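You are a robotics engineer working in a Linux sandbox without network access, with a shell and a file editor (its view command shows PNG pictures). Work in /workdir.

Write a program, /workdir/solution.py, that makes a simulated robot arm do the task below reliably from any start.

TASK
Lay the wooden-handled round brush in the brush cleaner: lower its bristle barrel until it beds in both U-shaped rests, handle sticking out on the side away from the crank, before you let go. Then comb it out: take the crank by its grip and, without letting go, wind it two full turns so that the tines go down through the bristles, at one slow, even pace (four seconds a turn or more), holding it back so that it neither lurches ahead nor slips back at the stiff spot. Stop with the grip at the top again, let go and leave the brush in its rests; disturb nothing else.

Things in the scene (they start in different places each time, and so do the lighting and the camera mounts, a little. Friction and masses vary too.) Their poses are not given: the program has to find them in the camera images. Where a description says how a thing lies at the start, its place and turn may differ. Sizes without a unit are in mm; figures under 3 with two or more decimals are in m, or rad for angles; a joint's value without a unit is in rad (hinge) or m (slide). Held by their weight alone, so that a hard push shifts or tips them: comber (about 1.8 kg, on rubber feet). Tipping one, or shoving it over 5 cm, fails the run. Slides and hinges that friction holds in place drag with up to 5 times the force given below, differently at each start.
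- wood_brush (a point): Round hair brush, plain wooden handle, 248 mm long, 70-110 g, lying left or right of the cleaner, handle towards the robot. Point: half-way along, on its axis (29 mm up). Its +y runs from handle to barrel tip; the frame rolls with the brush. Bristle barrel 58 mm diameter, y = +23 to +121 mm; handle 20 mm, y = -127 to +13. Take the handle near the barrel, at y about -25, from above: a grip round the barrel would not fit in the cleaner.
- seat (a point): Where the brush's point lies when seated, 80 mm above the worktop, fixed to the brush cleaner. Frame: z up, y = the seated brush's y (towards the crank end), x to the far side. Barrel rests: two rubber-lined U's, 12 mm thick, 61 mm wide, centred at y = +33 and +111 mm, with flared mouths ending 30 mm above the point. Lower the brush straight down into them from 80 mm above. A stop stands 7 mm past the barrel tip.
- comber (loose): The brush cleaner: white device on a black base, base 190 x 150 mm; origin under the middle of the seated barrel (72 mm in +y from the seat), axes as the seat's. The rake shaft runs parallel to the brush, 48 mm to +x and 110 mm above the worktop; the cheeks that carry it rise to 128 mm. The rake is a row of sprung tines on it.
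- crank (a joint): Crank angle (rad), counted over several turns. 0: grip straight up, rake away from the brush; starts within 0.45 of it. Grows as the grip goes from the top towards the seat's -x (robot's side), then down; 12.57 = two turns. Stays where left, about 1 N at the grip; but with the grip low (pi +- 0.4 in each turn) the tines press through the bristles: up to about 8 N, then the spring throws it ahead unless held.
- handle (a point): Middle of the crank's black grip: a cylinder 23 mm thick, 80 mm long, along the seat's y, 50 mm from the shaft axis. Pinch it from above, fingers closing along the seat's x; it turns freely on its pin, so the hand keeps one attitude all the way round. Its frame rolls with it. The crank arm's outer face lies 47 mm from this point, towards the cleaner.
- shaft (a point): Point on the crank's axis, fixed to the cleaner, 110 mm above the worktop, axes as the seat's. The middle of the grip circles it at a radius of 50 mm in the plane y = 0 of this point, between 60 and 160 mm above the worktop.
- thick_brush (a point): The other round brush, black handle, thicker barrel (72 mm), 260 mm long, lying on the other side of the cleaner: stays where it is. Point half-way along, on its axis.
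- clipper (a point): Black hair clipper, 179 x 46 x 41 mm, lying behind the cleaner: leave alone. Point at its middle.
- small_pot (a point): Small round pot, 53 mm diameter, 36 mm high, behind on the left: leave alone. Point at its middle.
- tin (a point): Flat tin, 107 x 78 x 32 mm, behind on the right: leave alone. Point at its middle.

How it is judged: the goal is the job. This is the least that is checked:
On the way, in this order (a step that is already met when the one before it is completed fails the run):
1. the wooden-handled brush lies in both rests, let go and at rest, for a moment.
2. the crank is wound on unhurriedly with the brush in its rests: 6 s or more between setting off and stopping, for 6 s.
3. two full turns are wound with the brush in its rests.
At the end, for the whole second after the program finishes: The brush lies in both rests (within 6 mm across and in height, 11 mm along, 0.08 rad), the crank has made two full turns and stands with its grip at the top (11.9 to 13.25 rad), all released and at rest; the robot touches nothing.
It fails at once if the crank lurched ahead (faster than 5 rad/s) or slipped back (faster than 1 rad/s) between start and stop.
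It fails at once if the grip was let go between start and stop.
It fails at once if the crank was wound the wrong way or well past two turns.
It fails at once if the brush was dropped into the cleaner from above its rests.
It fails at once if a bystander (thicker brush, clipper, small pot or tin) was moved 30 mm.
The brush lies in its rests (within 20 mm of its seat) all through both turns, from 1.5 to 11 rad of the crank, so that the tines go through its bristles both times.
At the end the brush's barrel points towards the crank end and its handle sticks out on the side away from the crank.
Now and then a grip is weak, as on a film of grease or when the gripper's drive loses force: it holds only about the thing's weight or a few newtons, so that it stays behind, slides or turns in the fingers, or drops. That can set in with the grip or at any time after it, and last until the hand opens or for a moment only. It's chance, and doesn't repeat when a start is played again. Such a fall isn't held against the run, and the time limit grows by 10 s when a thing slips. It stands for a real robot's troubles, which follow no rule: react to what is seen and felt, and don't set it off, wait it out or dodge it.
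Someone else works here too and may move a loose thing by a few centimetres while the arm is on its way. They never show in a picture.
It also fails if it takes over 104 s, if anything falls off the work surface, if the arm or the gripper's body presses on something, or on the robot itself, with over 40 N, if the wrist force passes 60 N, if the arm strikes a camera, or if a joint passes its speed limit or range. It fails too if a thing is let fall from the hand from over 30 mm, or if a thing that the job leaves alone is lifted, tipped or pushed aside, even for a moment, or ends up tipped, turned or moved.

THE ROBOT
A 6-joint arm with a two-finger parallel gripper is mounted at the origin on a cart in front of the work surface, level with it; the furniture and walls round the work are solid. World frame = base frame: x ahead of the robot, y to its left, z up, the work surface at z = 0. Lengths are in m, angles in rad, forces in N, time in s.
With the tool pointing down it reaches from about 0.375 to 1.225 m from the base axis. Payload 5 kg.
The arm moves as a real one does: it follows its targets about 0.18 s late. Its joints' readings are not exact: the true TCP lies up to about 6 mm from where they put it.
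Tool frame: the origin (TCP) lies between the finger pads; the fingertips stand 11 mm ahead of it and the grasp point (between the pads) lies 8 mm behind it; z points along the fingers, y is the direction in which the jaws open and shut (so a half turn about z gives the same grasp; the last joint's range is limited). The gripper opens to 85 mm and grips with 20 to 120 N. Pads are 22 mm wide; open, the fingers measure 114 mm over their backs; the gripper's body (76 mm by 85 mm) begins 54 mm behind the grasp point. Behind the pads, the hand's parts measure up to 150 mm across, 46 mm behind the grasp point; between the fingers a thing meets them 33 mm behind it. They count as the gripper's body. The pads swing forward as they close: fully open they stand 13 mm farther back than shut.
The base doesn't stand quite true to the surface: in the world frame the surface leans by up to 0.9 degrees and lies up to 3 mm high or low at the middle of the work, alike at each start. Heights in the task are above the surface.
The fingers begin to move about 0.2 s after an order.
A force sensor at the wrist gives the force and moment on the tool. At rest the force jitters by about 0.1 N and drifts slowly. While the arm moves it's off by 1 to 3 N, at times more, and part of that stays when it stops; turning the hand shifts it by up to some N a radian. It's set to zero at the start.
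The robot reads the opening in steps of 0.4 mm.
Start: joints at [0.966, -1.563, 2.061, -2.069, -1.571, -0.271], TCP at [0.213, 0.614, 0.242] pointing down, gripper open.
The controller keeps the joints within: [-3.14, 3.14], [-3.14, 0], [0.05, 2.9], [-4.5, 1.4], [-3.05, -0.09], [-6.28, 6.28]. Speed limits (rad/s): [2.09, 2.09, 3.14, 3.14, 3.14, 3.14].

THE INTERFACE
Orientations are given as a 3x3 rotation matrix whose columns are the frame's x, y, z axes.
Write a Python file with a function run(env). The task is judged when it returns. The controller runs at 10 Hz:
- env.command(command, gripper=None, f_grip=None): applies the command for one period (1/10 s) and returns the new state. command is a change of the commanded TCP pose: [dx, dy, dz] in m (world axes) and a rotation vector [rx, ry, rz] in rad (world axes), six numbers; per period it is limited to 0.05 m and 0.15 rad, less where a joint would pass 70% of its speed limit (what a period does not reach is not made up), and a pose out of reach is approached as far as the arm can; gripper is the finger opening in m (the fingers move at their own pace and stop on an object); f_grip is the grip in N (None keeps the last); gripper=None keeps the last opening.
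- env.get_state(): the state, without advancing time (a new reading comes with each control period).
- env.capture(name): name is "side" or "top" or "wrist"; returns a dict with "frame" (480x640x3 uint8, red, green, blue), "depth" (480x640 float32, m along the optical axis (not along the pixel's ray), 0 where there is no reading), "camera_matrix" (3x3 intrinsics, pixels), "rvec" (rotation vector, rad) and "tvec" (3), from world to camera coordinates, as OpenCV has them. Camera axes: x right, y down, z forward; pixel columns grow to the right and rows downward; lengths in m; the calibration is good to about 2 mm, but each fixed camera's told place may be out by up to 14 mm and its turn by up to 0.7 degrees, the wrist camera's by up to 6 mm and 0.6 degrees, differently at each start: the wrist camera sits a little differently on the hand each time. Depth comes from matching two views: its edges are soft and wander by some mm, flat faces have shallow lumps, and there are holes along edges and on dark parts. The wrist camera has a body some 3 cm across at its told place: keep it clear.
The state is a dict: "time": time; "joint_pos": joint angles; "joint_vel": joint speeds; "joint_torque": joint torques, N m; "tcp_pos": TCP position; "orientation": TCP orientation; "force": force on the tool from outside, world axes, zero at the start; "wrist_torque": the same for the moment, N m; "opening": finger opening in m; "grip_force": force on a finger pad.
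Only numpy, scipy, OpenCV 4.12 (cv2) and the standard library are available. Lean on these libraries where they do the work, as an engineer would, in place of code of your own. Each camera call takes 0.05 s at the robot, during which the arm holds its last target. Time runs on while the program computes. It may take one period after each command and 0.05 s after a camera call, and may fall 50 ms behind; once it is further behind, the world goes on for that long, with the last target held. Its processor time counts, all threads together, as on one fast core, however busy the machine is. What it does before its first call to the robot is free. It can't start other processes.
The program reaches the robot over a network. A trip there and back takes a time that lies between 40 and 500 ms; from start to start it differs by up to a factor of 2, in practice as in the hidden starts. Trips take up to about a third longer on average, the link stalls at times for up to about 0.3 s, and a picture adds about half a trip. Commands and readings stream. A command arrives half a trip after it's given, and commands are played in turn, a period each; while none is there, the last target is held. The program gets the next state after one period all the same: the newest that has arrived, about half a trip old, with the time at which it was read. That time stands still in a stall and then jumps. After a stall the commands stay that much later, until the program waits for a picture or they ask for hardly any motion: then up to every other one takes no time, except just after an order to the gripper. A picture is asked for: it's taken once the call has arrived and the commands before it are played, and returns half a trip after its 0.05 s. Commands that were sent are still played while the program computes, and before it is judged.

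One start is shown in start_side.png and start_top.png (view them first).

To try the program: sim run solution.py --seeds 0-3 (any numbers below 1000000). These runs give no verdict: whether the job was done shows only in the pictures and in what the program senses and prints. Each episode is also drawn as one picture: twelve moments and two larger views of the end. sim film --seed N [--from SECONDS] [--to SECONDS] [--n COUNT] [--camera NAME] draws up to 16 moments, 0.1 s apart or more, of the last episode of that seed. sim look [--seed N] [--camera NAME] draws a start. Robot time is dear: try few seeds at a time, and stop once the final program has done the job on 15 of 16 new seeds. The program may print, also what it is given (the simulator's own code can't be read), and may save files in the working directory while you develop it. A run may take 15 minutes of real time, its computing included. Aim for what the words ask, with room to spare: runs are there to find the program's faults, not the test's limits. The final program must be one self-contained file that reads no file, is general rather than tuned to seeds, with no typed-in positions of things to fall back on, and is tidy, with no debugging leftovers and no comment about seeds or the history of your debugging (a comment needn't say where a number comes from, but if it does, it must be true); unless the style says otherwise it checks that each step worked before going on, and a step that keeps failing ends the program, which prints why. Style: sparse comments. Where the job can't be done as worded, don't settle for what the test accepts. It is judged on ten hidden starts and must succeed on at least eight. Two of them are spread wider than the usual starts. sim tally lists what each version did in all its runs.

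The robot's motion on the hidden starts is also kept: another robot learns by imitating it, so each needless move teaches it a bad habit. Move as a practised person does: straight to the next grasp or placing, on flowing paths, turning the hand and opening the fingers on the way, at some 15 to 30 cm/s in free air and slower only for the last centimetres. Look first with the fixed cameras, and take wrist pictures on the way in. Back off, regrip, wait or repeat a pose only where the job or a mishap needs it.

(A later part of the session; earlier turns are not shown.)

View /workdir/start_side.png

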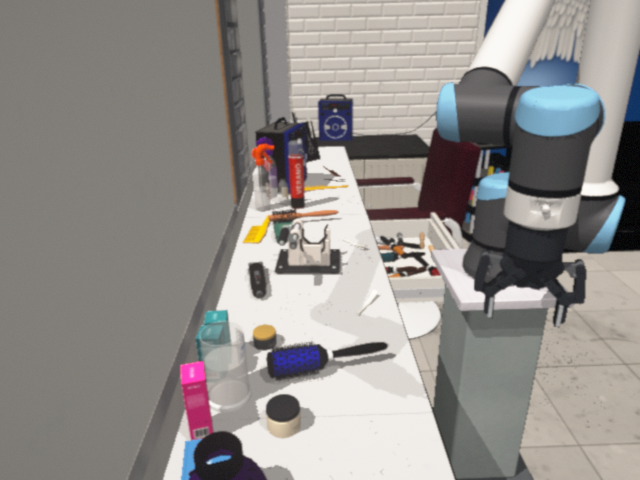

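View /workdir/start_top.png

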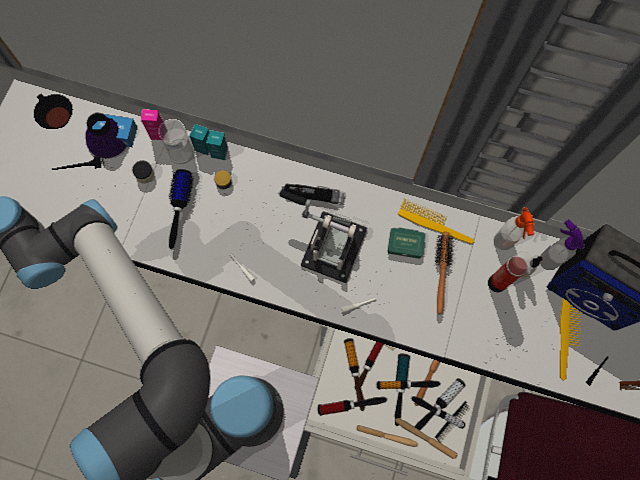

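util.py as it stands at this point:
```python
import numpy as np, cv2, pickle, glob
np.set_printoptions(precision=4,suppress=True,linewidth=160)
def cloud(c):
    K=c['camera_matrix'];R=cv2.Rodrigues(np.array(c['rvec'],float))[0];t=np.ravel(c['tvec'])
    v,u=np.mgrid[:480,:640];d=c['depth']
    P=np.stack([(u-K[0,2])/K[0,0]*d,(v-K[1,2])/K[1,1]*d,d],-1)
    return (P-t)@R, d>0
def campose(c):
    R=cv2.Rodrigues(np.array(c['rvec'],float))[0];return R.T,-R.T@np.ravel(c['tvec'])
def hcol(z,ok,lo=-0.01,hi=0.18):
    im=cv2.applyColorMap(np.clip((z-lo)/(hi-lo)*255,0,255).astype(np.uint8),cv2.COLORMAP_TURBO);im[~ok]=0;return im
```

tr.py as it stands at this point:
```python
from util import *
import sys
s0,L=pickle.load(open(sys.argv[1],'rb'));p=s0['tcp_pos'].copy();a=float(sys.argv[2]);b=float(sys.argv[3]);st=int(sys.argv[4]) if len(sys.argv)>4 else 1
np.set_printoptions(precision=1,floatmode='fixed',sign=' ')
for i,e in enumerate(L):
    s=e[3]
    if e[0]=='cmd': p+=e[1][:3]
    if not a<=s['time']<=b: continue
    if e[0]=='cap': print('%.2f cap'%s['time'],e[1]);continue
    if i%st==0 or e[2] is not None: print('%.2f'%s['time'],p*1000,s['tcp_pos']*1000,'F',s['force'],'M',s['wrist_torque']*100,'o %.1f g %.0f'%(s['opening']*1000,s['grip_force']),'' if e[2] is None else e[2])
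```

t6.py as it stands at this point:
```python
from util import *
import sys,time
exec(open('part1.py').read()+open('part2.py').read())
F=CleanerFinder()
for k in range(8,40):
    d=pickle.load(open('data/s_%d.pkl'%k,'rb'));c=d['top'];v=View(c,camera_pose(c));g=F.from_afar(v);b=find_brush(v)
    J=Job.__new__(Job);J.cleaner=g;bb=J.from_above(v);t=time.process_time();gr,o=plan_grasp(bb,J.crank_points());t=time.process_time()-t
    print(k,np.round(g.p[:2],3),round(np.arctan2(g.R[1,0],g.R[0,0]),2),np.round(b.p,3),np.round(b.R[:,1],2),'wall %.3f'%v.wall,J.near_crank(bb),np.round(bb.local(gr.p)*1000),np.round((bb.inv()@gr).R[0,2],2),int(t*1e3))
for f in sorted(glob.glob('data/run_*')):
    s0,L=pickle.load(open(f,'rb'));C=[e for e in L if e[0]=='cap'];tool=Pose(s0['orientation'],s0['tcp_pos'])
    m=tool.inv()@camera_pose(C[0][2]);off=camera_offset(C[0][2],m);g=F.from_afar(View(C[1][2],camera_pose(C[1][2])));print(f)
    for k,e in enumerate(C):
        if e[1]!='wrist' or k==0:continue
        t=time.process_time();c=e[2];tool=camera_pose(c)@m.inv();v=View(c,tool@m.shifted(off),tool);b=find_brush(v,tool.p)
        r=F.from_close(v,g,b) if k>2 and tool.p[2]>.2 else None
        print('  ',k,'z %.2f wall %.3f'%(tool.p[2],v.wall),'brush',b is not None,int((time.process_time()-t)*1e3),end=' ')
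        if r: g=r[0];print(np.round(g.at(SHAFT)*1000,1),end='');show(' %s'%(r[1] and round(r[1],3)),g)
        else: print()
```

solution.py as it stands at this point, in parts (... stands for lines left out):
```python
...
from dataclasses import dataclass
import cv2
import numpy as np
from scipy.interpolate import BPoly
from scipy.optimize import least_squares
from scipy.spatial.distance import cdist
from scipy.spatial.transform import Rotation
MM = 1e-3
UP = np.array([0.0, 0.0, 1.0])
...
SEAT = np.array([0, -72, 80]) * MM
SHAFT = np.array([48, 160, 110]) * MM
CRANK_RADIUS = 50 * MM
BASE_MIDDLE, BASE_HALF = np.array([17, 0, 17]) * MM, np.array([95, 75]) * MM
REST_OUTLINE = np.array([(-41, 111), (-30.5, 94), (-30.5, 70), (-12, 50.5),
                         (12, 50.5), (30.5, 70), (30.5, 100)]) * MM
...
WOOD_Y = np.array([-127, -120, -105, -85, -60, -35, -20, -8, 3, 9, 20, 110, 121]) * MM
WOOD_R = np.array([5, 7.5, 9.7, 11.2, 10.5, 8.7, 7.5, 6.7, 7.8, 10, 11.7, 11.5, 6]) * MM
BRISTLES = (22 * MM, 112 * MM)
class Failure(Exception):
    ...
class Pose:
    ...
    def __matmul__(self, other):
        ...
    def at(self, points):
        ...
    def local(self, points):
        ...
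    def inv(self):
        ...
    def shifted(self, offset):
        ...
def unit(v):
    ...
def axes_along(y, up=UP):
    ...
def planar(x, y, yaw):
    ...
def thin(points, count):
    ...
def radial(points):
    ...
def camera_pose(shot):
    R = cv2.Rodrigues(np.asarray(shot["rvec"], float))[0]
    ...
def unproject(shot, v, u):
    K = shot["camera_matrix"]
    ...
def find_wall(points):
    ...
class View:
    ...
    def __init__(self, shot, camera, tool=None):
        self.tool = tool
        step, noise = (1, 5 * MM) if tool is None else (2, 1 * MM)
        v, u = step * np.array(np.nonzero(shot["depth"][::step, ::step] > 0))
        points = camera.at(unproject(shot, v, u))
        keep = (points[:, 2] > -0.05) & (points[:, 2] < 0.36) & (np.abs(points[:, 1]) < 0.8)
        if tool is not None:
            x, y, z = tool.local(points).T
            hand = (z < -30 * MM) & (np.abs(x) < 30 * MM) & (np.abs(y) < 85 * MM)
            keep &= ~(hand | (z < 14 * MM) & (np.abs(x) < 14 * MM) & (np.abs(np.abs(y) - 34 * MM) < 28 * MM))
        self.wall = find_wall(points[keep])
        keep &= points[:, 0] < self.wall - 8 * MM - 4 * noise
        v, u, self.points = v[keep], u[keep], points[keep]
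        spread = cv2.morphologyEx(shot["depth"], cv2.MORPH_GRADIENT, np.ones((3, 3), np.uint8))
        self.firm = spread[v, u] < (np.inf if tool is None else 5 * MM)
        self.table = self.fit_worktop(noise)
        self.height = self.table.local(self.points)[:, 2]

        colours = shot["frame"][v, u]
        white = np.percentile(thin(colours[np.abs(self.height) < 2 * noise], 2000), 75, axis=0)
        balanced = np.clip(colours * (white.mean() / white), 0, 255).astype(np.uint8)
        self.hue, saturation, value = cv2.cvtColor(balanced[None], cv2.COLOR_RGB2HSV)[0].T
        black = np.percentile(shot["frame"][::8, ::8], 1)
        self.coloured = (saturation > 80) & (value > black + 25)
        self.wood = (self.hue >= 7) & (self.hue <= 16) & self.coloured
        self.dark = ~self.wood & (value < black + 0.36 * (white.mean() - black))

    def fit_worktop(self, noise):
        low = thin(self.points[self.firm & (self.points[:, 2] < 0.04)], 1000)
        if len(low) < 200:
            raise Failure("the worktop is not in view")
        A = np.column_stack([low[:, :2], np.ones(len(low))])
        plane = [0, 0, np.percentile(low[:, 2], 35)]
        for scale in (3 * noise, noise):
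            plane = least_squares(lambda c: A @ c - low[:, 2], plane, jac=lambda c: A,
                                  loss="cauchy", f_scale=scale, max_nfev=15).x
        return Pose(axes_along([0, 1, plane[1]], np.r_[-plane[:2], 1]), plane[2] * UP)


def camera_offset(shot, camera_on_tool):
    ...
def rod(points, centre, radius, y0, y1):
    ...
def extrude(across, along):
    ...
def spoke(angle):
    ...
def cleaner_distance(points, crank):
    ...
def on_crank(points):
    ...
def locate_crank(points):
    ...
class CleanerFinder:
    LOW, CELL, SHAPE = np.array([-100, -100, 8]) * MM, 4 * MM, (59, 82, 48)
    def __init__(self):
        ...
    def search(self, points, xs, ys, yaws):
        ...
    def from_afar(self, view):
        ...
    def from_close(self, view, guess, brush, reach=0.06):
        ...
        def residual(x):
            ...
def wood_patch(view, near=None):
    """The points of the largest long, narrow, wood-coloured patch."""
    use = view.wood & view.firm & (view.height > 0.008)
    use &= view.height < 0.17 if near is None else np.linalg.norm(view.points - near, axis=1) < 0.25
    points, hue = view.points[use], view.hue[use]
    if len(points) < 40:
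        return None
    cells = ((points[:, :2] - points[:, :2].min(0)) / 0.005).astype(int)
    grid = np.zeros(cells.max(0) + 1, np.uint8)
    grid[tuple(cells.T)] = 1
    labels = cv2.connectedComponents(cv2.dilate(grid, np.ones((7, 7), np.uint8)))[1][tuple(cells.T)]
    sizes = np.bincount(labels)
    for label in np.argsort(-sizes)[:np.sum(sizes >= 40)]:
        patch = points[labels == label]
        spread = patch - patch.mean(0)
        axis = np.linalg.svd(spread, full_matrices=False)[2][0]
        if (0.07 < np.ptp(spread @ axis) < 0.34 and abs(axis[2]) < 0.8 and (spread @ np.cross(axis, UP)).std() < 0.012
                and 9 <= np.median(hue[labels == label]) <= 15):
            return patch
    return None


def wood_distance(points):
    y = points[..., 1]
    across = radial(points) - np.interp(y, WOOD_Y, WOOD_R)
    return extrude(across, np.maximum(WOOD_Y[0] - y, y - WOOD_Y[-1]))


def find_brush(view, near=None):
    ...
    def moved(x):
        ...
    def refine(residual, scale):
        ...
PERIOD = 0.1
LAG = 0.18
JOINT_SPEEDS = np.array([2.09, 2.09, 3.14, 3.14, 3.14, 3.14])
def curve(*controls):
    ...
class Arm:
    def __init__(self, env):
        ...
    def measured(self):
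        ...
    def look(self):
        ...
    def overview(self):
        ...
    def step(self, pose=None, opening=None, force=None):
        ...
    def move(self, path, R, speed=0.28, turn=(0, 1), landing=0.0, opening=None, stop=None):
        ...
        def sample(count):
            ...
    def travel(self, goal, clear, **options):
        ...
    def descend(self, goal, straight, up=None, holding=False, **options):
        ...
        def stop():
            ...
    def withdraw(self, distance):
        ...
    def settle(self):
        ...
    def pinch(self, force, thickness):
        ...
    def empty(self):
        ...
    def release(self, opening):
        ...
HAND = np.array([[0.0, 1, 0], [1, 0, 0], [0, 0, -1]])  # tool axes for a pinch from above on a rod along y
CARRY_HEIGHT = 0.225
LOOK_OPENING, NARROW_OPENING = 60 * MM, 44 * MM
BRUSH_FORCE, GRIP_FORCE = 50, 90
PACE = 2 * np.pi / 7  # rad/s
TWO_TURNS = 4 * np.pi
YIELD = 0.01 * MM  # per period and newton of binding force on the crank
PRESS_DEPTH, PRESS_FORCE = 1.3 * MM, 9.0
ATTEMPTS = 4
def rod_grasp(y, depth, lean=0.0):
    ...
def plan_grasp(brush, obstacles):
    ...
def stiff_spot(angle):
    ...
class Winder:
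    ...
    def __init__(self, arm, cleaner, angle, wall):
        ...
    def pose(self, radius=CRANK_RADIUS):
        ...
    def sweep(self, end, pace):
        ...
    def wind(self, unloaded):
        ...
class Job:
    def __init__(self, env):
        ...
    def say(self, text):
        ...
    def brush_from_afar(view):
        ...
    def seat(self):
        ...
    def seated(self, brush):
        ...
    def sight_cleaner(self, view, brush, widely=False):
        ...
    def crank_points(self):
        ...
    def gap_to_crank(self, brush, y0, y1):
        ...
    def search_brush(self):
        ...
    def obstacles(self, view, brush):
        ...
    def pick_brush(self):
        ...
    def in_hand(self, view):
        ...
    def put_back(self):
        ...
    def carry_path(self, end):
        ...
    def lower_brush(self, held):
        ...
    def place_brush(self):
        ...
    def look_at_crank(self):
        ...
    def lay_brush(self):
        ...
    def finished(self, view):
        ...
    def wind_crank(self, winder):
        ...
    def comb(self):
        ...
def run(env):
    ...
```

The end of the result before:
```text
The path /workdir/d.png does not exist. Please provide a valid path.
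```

```bash
cd /workdir; cat > t8.py <<'E'
from util import *
import sys
exec(open('solution.py').read())
s0,L=pickle.load(open(sys.argv[1],'rb'));C=[e for e in L if e[0]=='cap'];tool=Pose(s0['orientation'],s0['tcp_pos'])
m=tool.inv()@camera_pose(C[0][2]);off=camera_offset(C[0][2],m);ims=[]
for e in C[1:]:
    c=e[2];tool=camera_pose(c)@m.inv();v=View(c,tool@m.shifted(off),tool) if e[1]=='wrist' else View(c,camera_pose(c))
    w=wood_patch(v);im=c['frame'][...,::-1].copy();print(e[1],v.wood.sum(),None if w is None else len(w),find_brush(v) is not None,np.bincount(v.hue[v.coloured])[:28])
    q=cv2.projectPoints(v.points[v.wood],c['rvec'],c['tvec'],c['camera_matrix'],None)[0].reshape(-1,2).round().astype(int).clip(0,[639,479]);im[q[:,1],q[:,0]]=(255,0,255);ims.append(im)
ims=ims[:6]+[0*im]*(6-len(ims));cv2.imwrite('m.png',np.vstack([np.hstack(ims[:3]),np.hstack(ims[3:])]))
E
python3 t8.py data/run_5834674718.pkl
```

View /workdir/m.png

```text
top 764 482 True [ 63 125 142 126  83  56  41  82 111  67  38 117 220 106  11   6   6  12  20  28  97 212 555 436  15   0   0   0]
wrist 1421 None False [  0   1   2  11   9  30  42  79 162 213 317 277 182  72  47  32  40  78 137 158 132  85  46  24   5   6   1   2]
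wrist 1469 None False [  1   2   3   5   9  31  28  59 139 244 350 293 175  96  35  22  56  85 121 138 128  95  45  25   9   3   1   0]
top 306 None False [ 62  94 164 125  92  64  38  74 142  46  18   5  12   5   0   0   4   7  19  24  43  92 462 495  27   1   0   0]
wrist 768 None False [  2   5   1   2   3   8  18  26  76 134 217 164  63  31  21  11  25  43  62  72  80  63  22   9   4   0   0   0]
top 300 None False [ 58 114 132 128  82  63  48  72 133  51  14   9   9   3   2   2   5   9  16  17  50  84 575 387  17   1   0   0]
```

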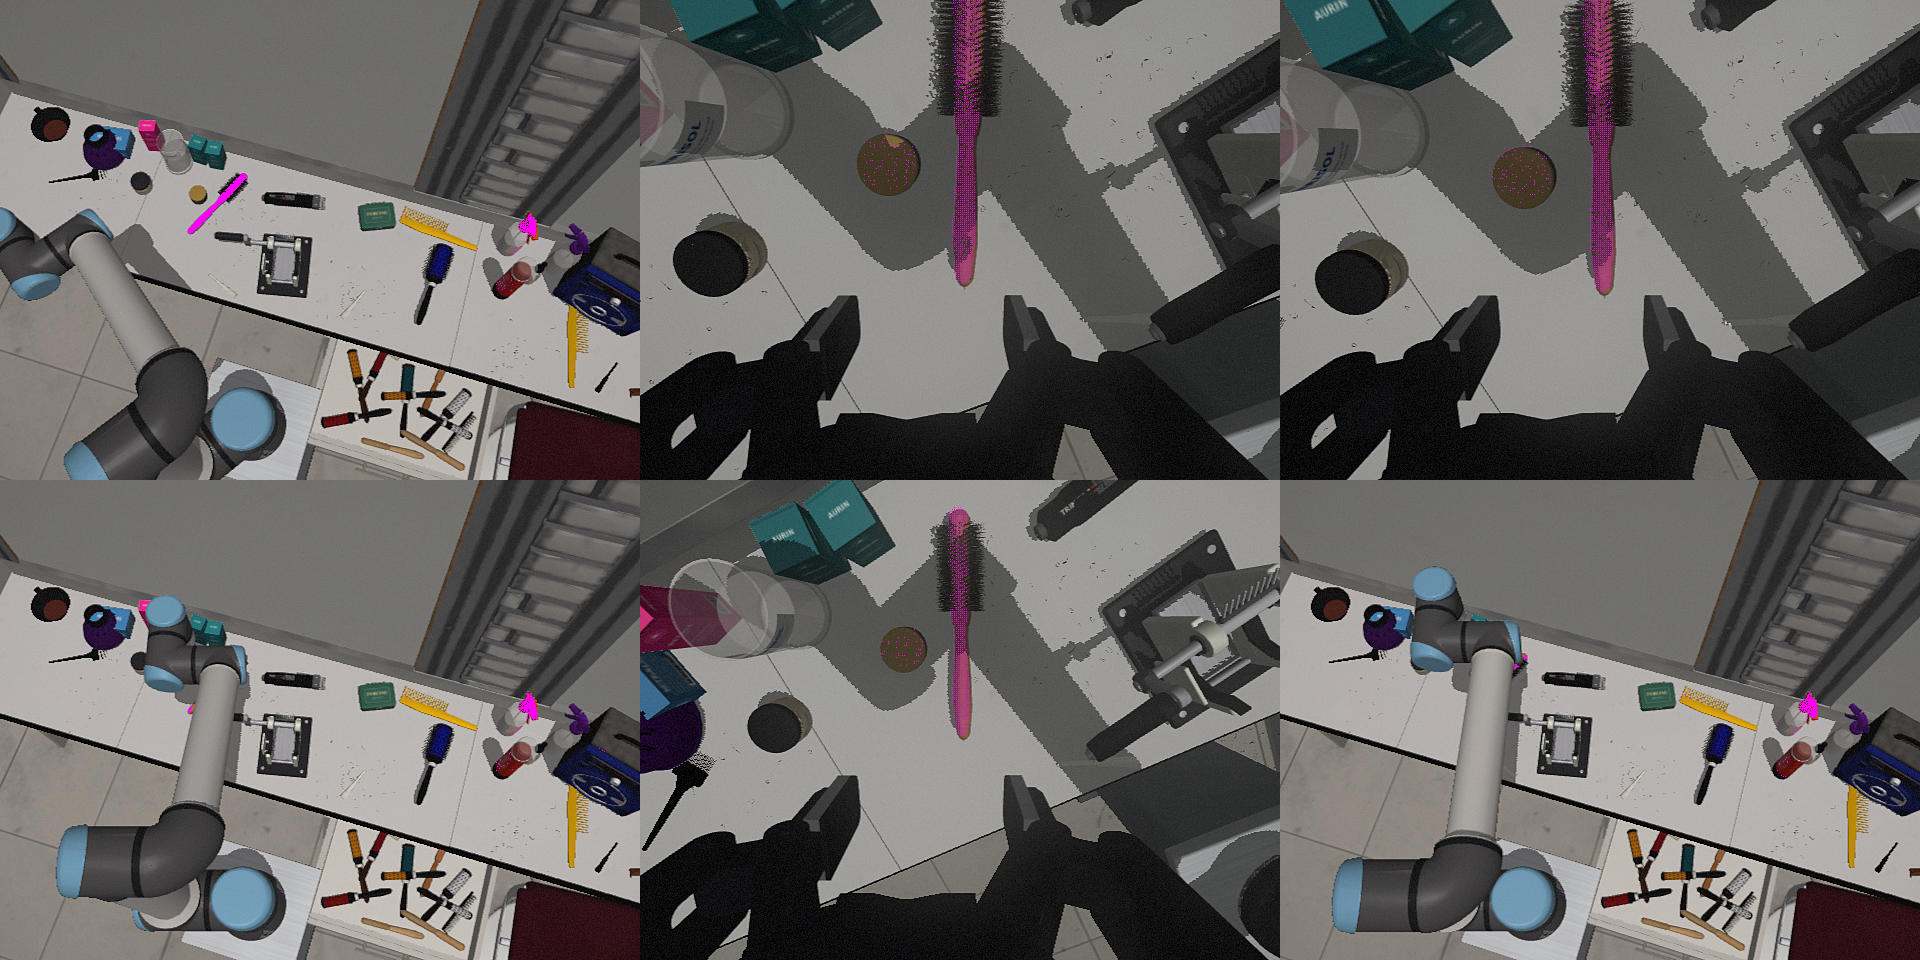

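```bash
cd /workdir; cp solution.py old.py; python3 - <<'E'
s=open('part1.py').read()
def rep(a,b,new):
    global s
    i=s.index(a);j=s.index(b,i);s=s[:i]+new+s[j:]
rep('        colours = shot["frame"]',"    def fit_worktop",'''        # Colours are judged with the haze taken off and the worktop as white.
        frame = shot["frame"] if tool is None else cv2.GaussianBlur(shot["frame"], (5, 5), 0)
        colours = frame[v, u] - np.percentile(frame[::8, ::8], 0.5)
        white = np.percentile(thin(colours[np.abs(self.height) < 2 * noise], 2000), 75, axis=0)
        balanced = np.clip(colours * (200 / white), 0, 255).astype(np.uint8)
        self.hue, saturation, value = cv2.cvtColor(balanced[None], cv2.COLOR_RGB2HSV)[0].T
        self.coloured = (saturation > 90) & (value > 28)
        self.wood = self.coloured & (self.hue >= 7) & (self.hue <= 16)
        self.dark = ~self.wood & (value < 72)

''')
rep("        patch = points[labels == label]","def wood_distance",'''        patch = points[labels == label]
        axis, middle = cv2.fitLine(np.float32(thin(patch, 300) / MM), cv2.DIST_L1, 0, 0.1, 0.01).reshape(2, 3)
        slim = np.linalg.norm(np.cross(patch - middle * MM, axis), axis=1) < 20 * MM
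        if (slim.mean() > 0.6 and 0.07 < np.ptp(patch[slim] @ axis) < 0.34 and abs(axis[2]) < 0.8
                and 9 <= np.median(hue[labels == label]) <= 15):
            return patch[slim]
    return None


''')
open('part1.py','w').write(s)
E
cat part1.py part2.py > solution.py; cat > t9.py <<'E'
from util import *
import solution as N, old as O
FN,FO=N.CleanerFinder(),O.CleanerFinder();n=0
def cmp(tag,a,b,tol):
    if (a is None)!=(b is None): print(tag,'new',a is not None,'old',b is not None)
    elif a is not None and (np.abs(a.p-b.p).max()>tol or np.abs(a.R-b.R).max()>tol*6): print(tag,(a.p-b.p)*1000,np.abs(a.R-b.R).max())
tops=[(f,pickle.load(open(f,'rb'))['top']) for f in sorted(glob.glob('data/s_*')+glob.glob('data/cap_*'))]
for f in sorted(glob.glob('data/run_*')):
    s0,L=pickle.load(open(f,'rb'));C=[e for e in L if e[0]=='cap'];tool=N.Pose(s0['orientation'],s0['tcp_pos']);tops.append((f,C[1][2]))
    m=tool.inv()@N.camera_pose(C[0][2]);off=N.camera_offset(C[0][2],m)
    for k,e in enumerate(C):
        if e[1]!='wrist' or k==0:continue
        c=e[2];tool=N.camera_pose(c)@m.inv();n+=1
        cmp('%s %d z%.2f'%(f,k,tool.p[2]),*[M.find_brush(M.View(c,tool@m.shifted(off),tool),tool.p) for M in (N,O)],.002)
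for f,c in tops:
    a,b=N.View(c,N.camera_pose(c)),O.View(c,N.camera_pose(c));cmp(f+' top brush',N.find_brush(a),O.find_brush(b),.012);cmp(f+' top cl',FN.from_afar(a),FO.from_afar(b),.014)
print(n,len(tops))
E
OMP_NUM_THREADS=1 python3 t9.py; python3 t8.py data/run_5834674718.pkl
```

```text
data/run_5571936906.pkl 6 z0.22 new False old True
data/run_5624921119.pkl 7 z0.22 new False old True
data/run_5834674718.pkl 2 z0.22 new True old False
data/run_5834674718.pkl 3 z0.22 new True old False
170 63
top 749 467 True [ 73 125 151 109  79  45  43  76 123  52  42 131 221  82  11   4   7   6  19  27  96 239 580 381  10   0   0   0]
wrist 1535 1171 True [  0   0   0   0   0   0   2   1  30 219 750 467  55   9   2   0   2   2  73 335 296  20   0   0   0   0   0   0]
wrist 1567 1267 True [  0   0   0   0   0   0   1   2  32 270 756 450  47   9   1   0   0   1  61 392 213  39   0   0   0   0   0   0]
top 294 None False [ 68 111 148 124  91  51  32  66 145  45  15   6  11   3   0   0   3   9  17  15  40  97 450 496  26   1   0   0]
wrist 746 548 True [  2   2   2   0   0   0   0   0  10  81 416 205  24   9   1   0   0   4  44 178 129  24   0   0   0   0   0   0]
top 290 None False [ 58 113 157 106  76  57  45  78 128  44  15   9   7   3   1   1   4   5  10  18  43  86 532 423  19   0   1   0]
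```

```bash
cd /workdir; cat solution.py dbg.py wrap.py > dev.py
mk(){ (cat solution.py; echo "_st = Arm.step
def step(s, pose=None, opening=None, force=None):
    if opening == 0.0 and not hasattr(s, 'n'): s.n = 0
    if hasattr(s, 'n'):
        s.n += 1
        if s.n == $1: opening = 0.035
        if s.n == $1 + 3: opening = 0.0
    _st(s, pose, opening, force)
Arm.step = step"; cat dbg.py wrap.py) > drop$1.py; }; mk 6; mk 14; mk 28
sim run drop6.py --seeds 14; sim run drop14.py --seeds 15; sim run drop28.py --seeds 16
```

```text
seed 14: ran (36.24 s, 0.88 s of it while the program computed)
  peaks (forces smoothed over 0.04 s; joint_speed as a share of its limit): {'wrist_N': 15.04, 'joint_speed': 0.55}
  printed:
    brush [599.8 310.6  33.2] [-1.982  0.021]
    lean -0.0 0.2 True
    held [-0.2 38.4 -9.4] [-0.    -0.009]
    cleaner None [4.544e+02 4.970e+01 1.000e-01] [ 0.211 -0.002]
    held [-0.1 38.6 -9. ] [-0.002 -0.001]
    seated [ 0.  -0.8  0.1] [-0.001  0.008]
       F [-0.6 -0.3  0.3]
    held [-0.3 38.4 -8.3] [0.002 0.009]
    seated [-0.1 -1.1 -0.2] [0.002 0.018]
       F [-0.5 -1.3  1.6]
    cleaner 0.134 [4.555e+02 5.110e+01 2.000e-01] [ 0.208 -0.   ]
    seated [0.  0.6 1. ] [-0.001  0.008]
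       F [-0.   0.6 -0.2]
     16.6 s: the brush lies in its rests
    shift [1.  0.8 0.3] lean 0.0
    final True [ 0.9  1.8 -0.1]
     34.7 s: two turns are wound; the grip stands -0.04 rad from the top
    /workdir/data/run_5962857771.pkl
seed 14 drawn, picture: /workdir/pics/film_68_14.png
1 run
seed 15: ran (39.68 s, 0.94 s of it while the program computed)
  peaks (forces smoothed over 0.04 s; joint_speed as a share of its limit): {'wrist_N': 16.51, 'joint_speed': 0.34}
  printed:
    brush [ 459.8 -311.7   27.9] [-1.941  0.012]
    lean 0.0 0.1 False
      8.6 s: the brush slid out of the fingers
    brush [ 459.8 -311.7   27.9] [-1.941  0.012]
    lean 0.0 0.1 False
    held [ 0.1  1.2 -1.3] [-0.003 -0.011]
    cleaner None [465.7 -23.3  -1.1] [-0.245 -0.005]
    held [-0.   1.1 -1.2] [-0.004 -0.011]
    seated [-0.2 -1.  -0.2] [-0.002  0.001]
       F [-0.3 -0.4 -0.9]
    held [ 0.1  1.  -1.1] [-0.002 -0.004]
    seated [ 0.  -1.2 -1.2] [0.001 0.007]
       F [-0.  -0.1  0.9]
    cleaner 0.069 [467.3 -21.8   0. ] [-0.248 -0.004]
    seated [-0.  -2.1  0.7] [-0.    0.01]
       F [-0.   0.1  0.1]
     20.1 s: the brush lies in its rests
    shift [0.6 0.5 0.5] lean 0.0
    final True [0.2 2.  1.1]
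     38.2 s: two turns are wound; the grip stands -0.03 rad from the top
    /workdir/data/run_6009347733.pkl
seed 15 drawn, picture: /workdir/pics/film_69_15.png
1 run
seed 16: ran (14.77 s, 0.62 s of it while the program computed)
  peaks (forces smoothed over 0.04 s; joint_speed as a share of its limit): {'wrist_N': 1.57, 'joint_speed': 0.53}; upsets: ['brush_wood was moved 20 mm at 2.4 s']
  printed:
    brush [517.8 460.6  31.1] [-2.174  0.012]
    lean 0.0 0.1 False
      8.2 s: the brush slid out of the fingers
     10.9 s: the brush is not where it was
    brush [517.8 460.6  31.1] [-2.174  0.012]
    lean 0.0 0.1 False
    Stopped: the wooden brush is not to be seen
    /workdir/data/run_6034323486.pkl
seed 16 drawn, picture: /workdir/pics/film_70_16.png
1 run
```

```bash
cd /workdir; python3 t8.py data/run_6034323486.pkl;  python3 tr.py data/run_6034323486.pkl 6 15 3 | cut -c1-60
```

View /workdir/m.png

View /workdir/pics/film_70_16.png

```text
top 773 463 True [ 61  74  70 109  78  67  74  70 102  72  56  89 229 126  15   8   6   3   2  15  51 143  55  67 180 290 128   9]
wrist 2715 2250 True [   0    0    0    0    0    0    0    6   20  173 1021 1329  143   16    6    1    0    1    0    0    0    0    0    1]
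wrist 914 727 True [  0   0   0   0   0   0   0   0   0   2 131 730  46   2   3   0   0   0   0   4  31  47  60 233  13   2   2   1]
wrist 0 None False []
6.22 [ 492.6  437.3  155.5] [ 494.8  467.1   91.5] F [-2.4  
6.50 [ 489.7  384.9  199.4] [ 493.3  440.3  148.6] F [-0.4  
6.82 [ 486.6  321.0  224.2] [ 490.5  387.2  196.4] F [-1.9  
7.12 [ 483.4  253.4  236.3] [ 487.4  324.1  222.5] F [-3.1  
7.40 [ 480.2  184.9  240.8] [ 484.4  260.6  235.0] F [-1.5  
7.72 [ 477.0  116.2  240.5] [ 481.0  188.4  240.5] F [-0.0 -
7.94 [ 473.9   47.5  237.2] [ 478.7  136.9  240.9] F [-1.5  
8.31 [ 471.8    1.8  233.8] [ 475.3   70.3  238.5] F [-1.8  
8.61 [ 471.8    1.8  233.8] [ 472.9   15.1  234.8] F [-0.7 -
9.08 cap wrist
9.19 [ 470.7    4.6  233.9] [ 471.8    1.9  233.8] F [-0.4  
9.49 [ 454.5   46.1  236.6] [ 469.9    6.8  234.0] F [-0.4 -
9.79 [ 424.7  122.5  234.2] [ 454.4   47.9  236.7] F [-0.1 -
10.09 [ 399.4  187.0  192.2] [ 426.7  120.5  232.3] F [-0.0 
10.38 [ 390.0  211.3  140.4] [ 403.3  180.2  195.5] F [-0.1 
10.69 [ 387.9  216.5  119.9] [ 391.2  209.1  144.3] F [ 0.8 
10.93 cap wrist
11.04 [ 387.9  216.5  119.9] [ 388.0  216.1  121.2] F [-0.7 
11.28 cap wrist
11.53 cap top
11.71 [ 387.9  216.5  131.1] [ 387.9  216.5  119.9] F [ 0.1 
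12.03 [ 387.9  216.5  190.1] [ 387.9  216.5  134.9] F [-0.5 
12.32 [ 387.9  216.5  270.1] [ 388.8  216.6  191.6] F [ 0.1 
12.59 [ 387.9  216.5  325.3] [ 389.1  216.6  259.5] F [-1.3 
12.92 [ 387.9  216.5  340.0] [ 388.4  216.5  320.4] F [-1.2 
13.18 cap wrist
13.41 cap top
Traceback (most recent call last):
  File "/workdir/t8.py", line 9, in <module>
    q=cv2.projectPoints(v.points[v.wood],c['rvec'],c['tvec'],c['camera_matrix'],None)[0].reshape(-1,2).round().astype(int).clip(0,[639,479]);im[q[:,1],q[:,0]]=(255,0,255);ims.append(im)
      ^^^^^^^^^^^^^^^^^^^^^^^^^^^^^^^^^^^^^^^^^^^^^^^^^^^^^^^^^^^^^^^^^^^^^^^^^^^^^^^^^^^^^^^^^^
AttributeError: 'NoneType' object has no attribute 'reshape'
```

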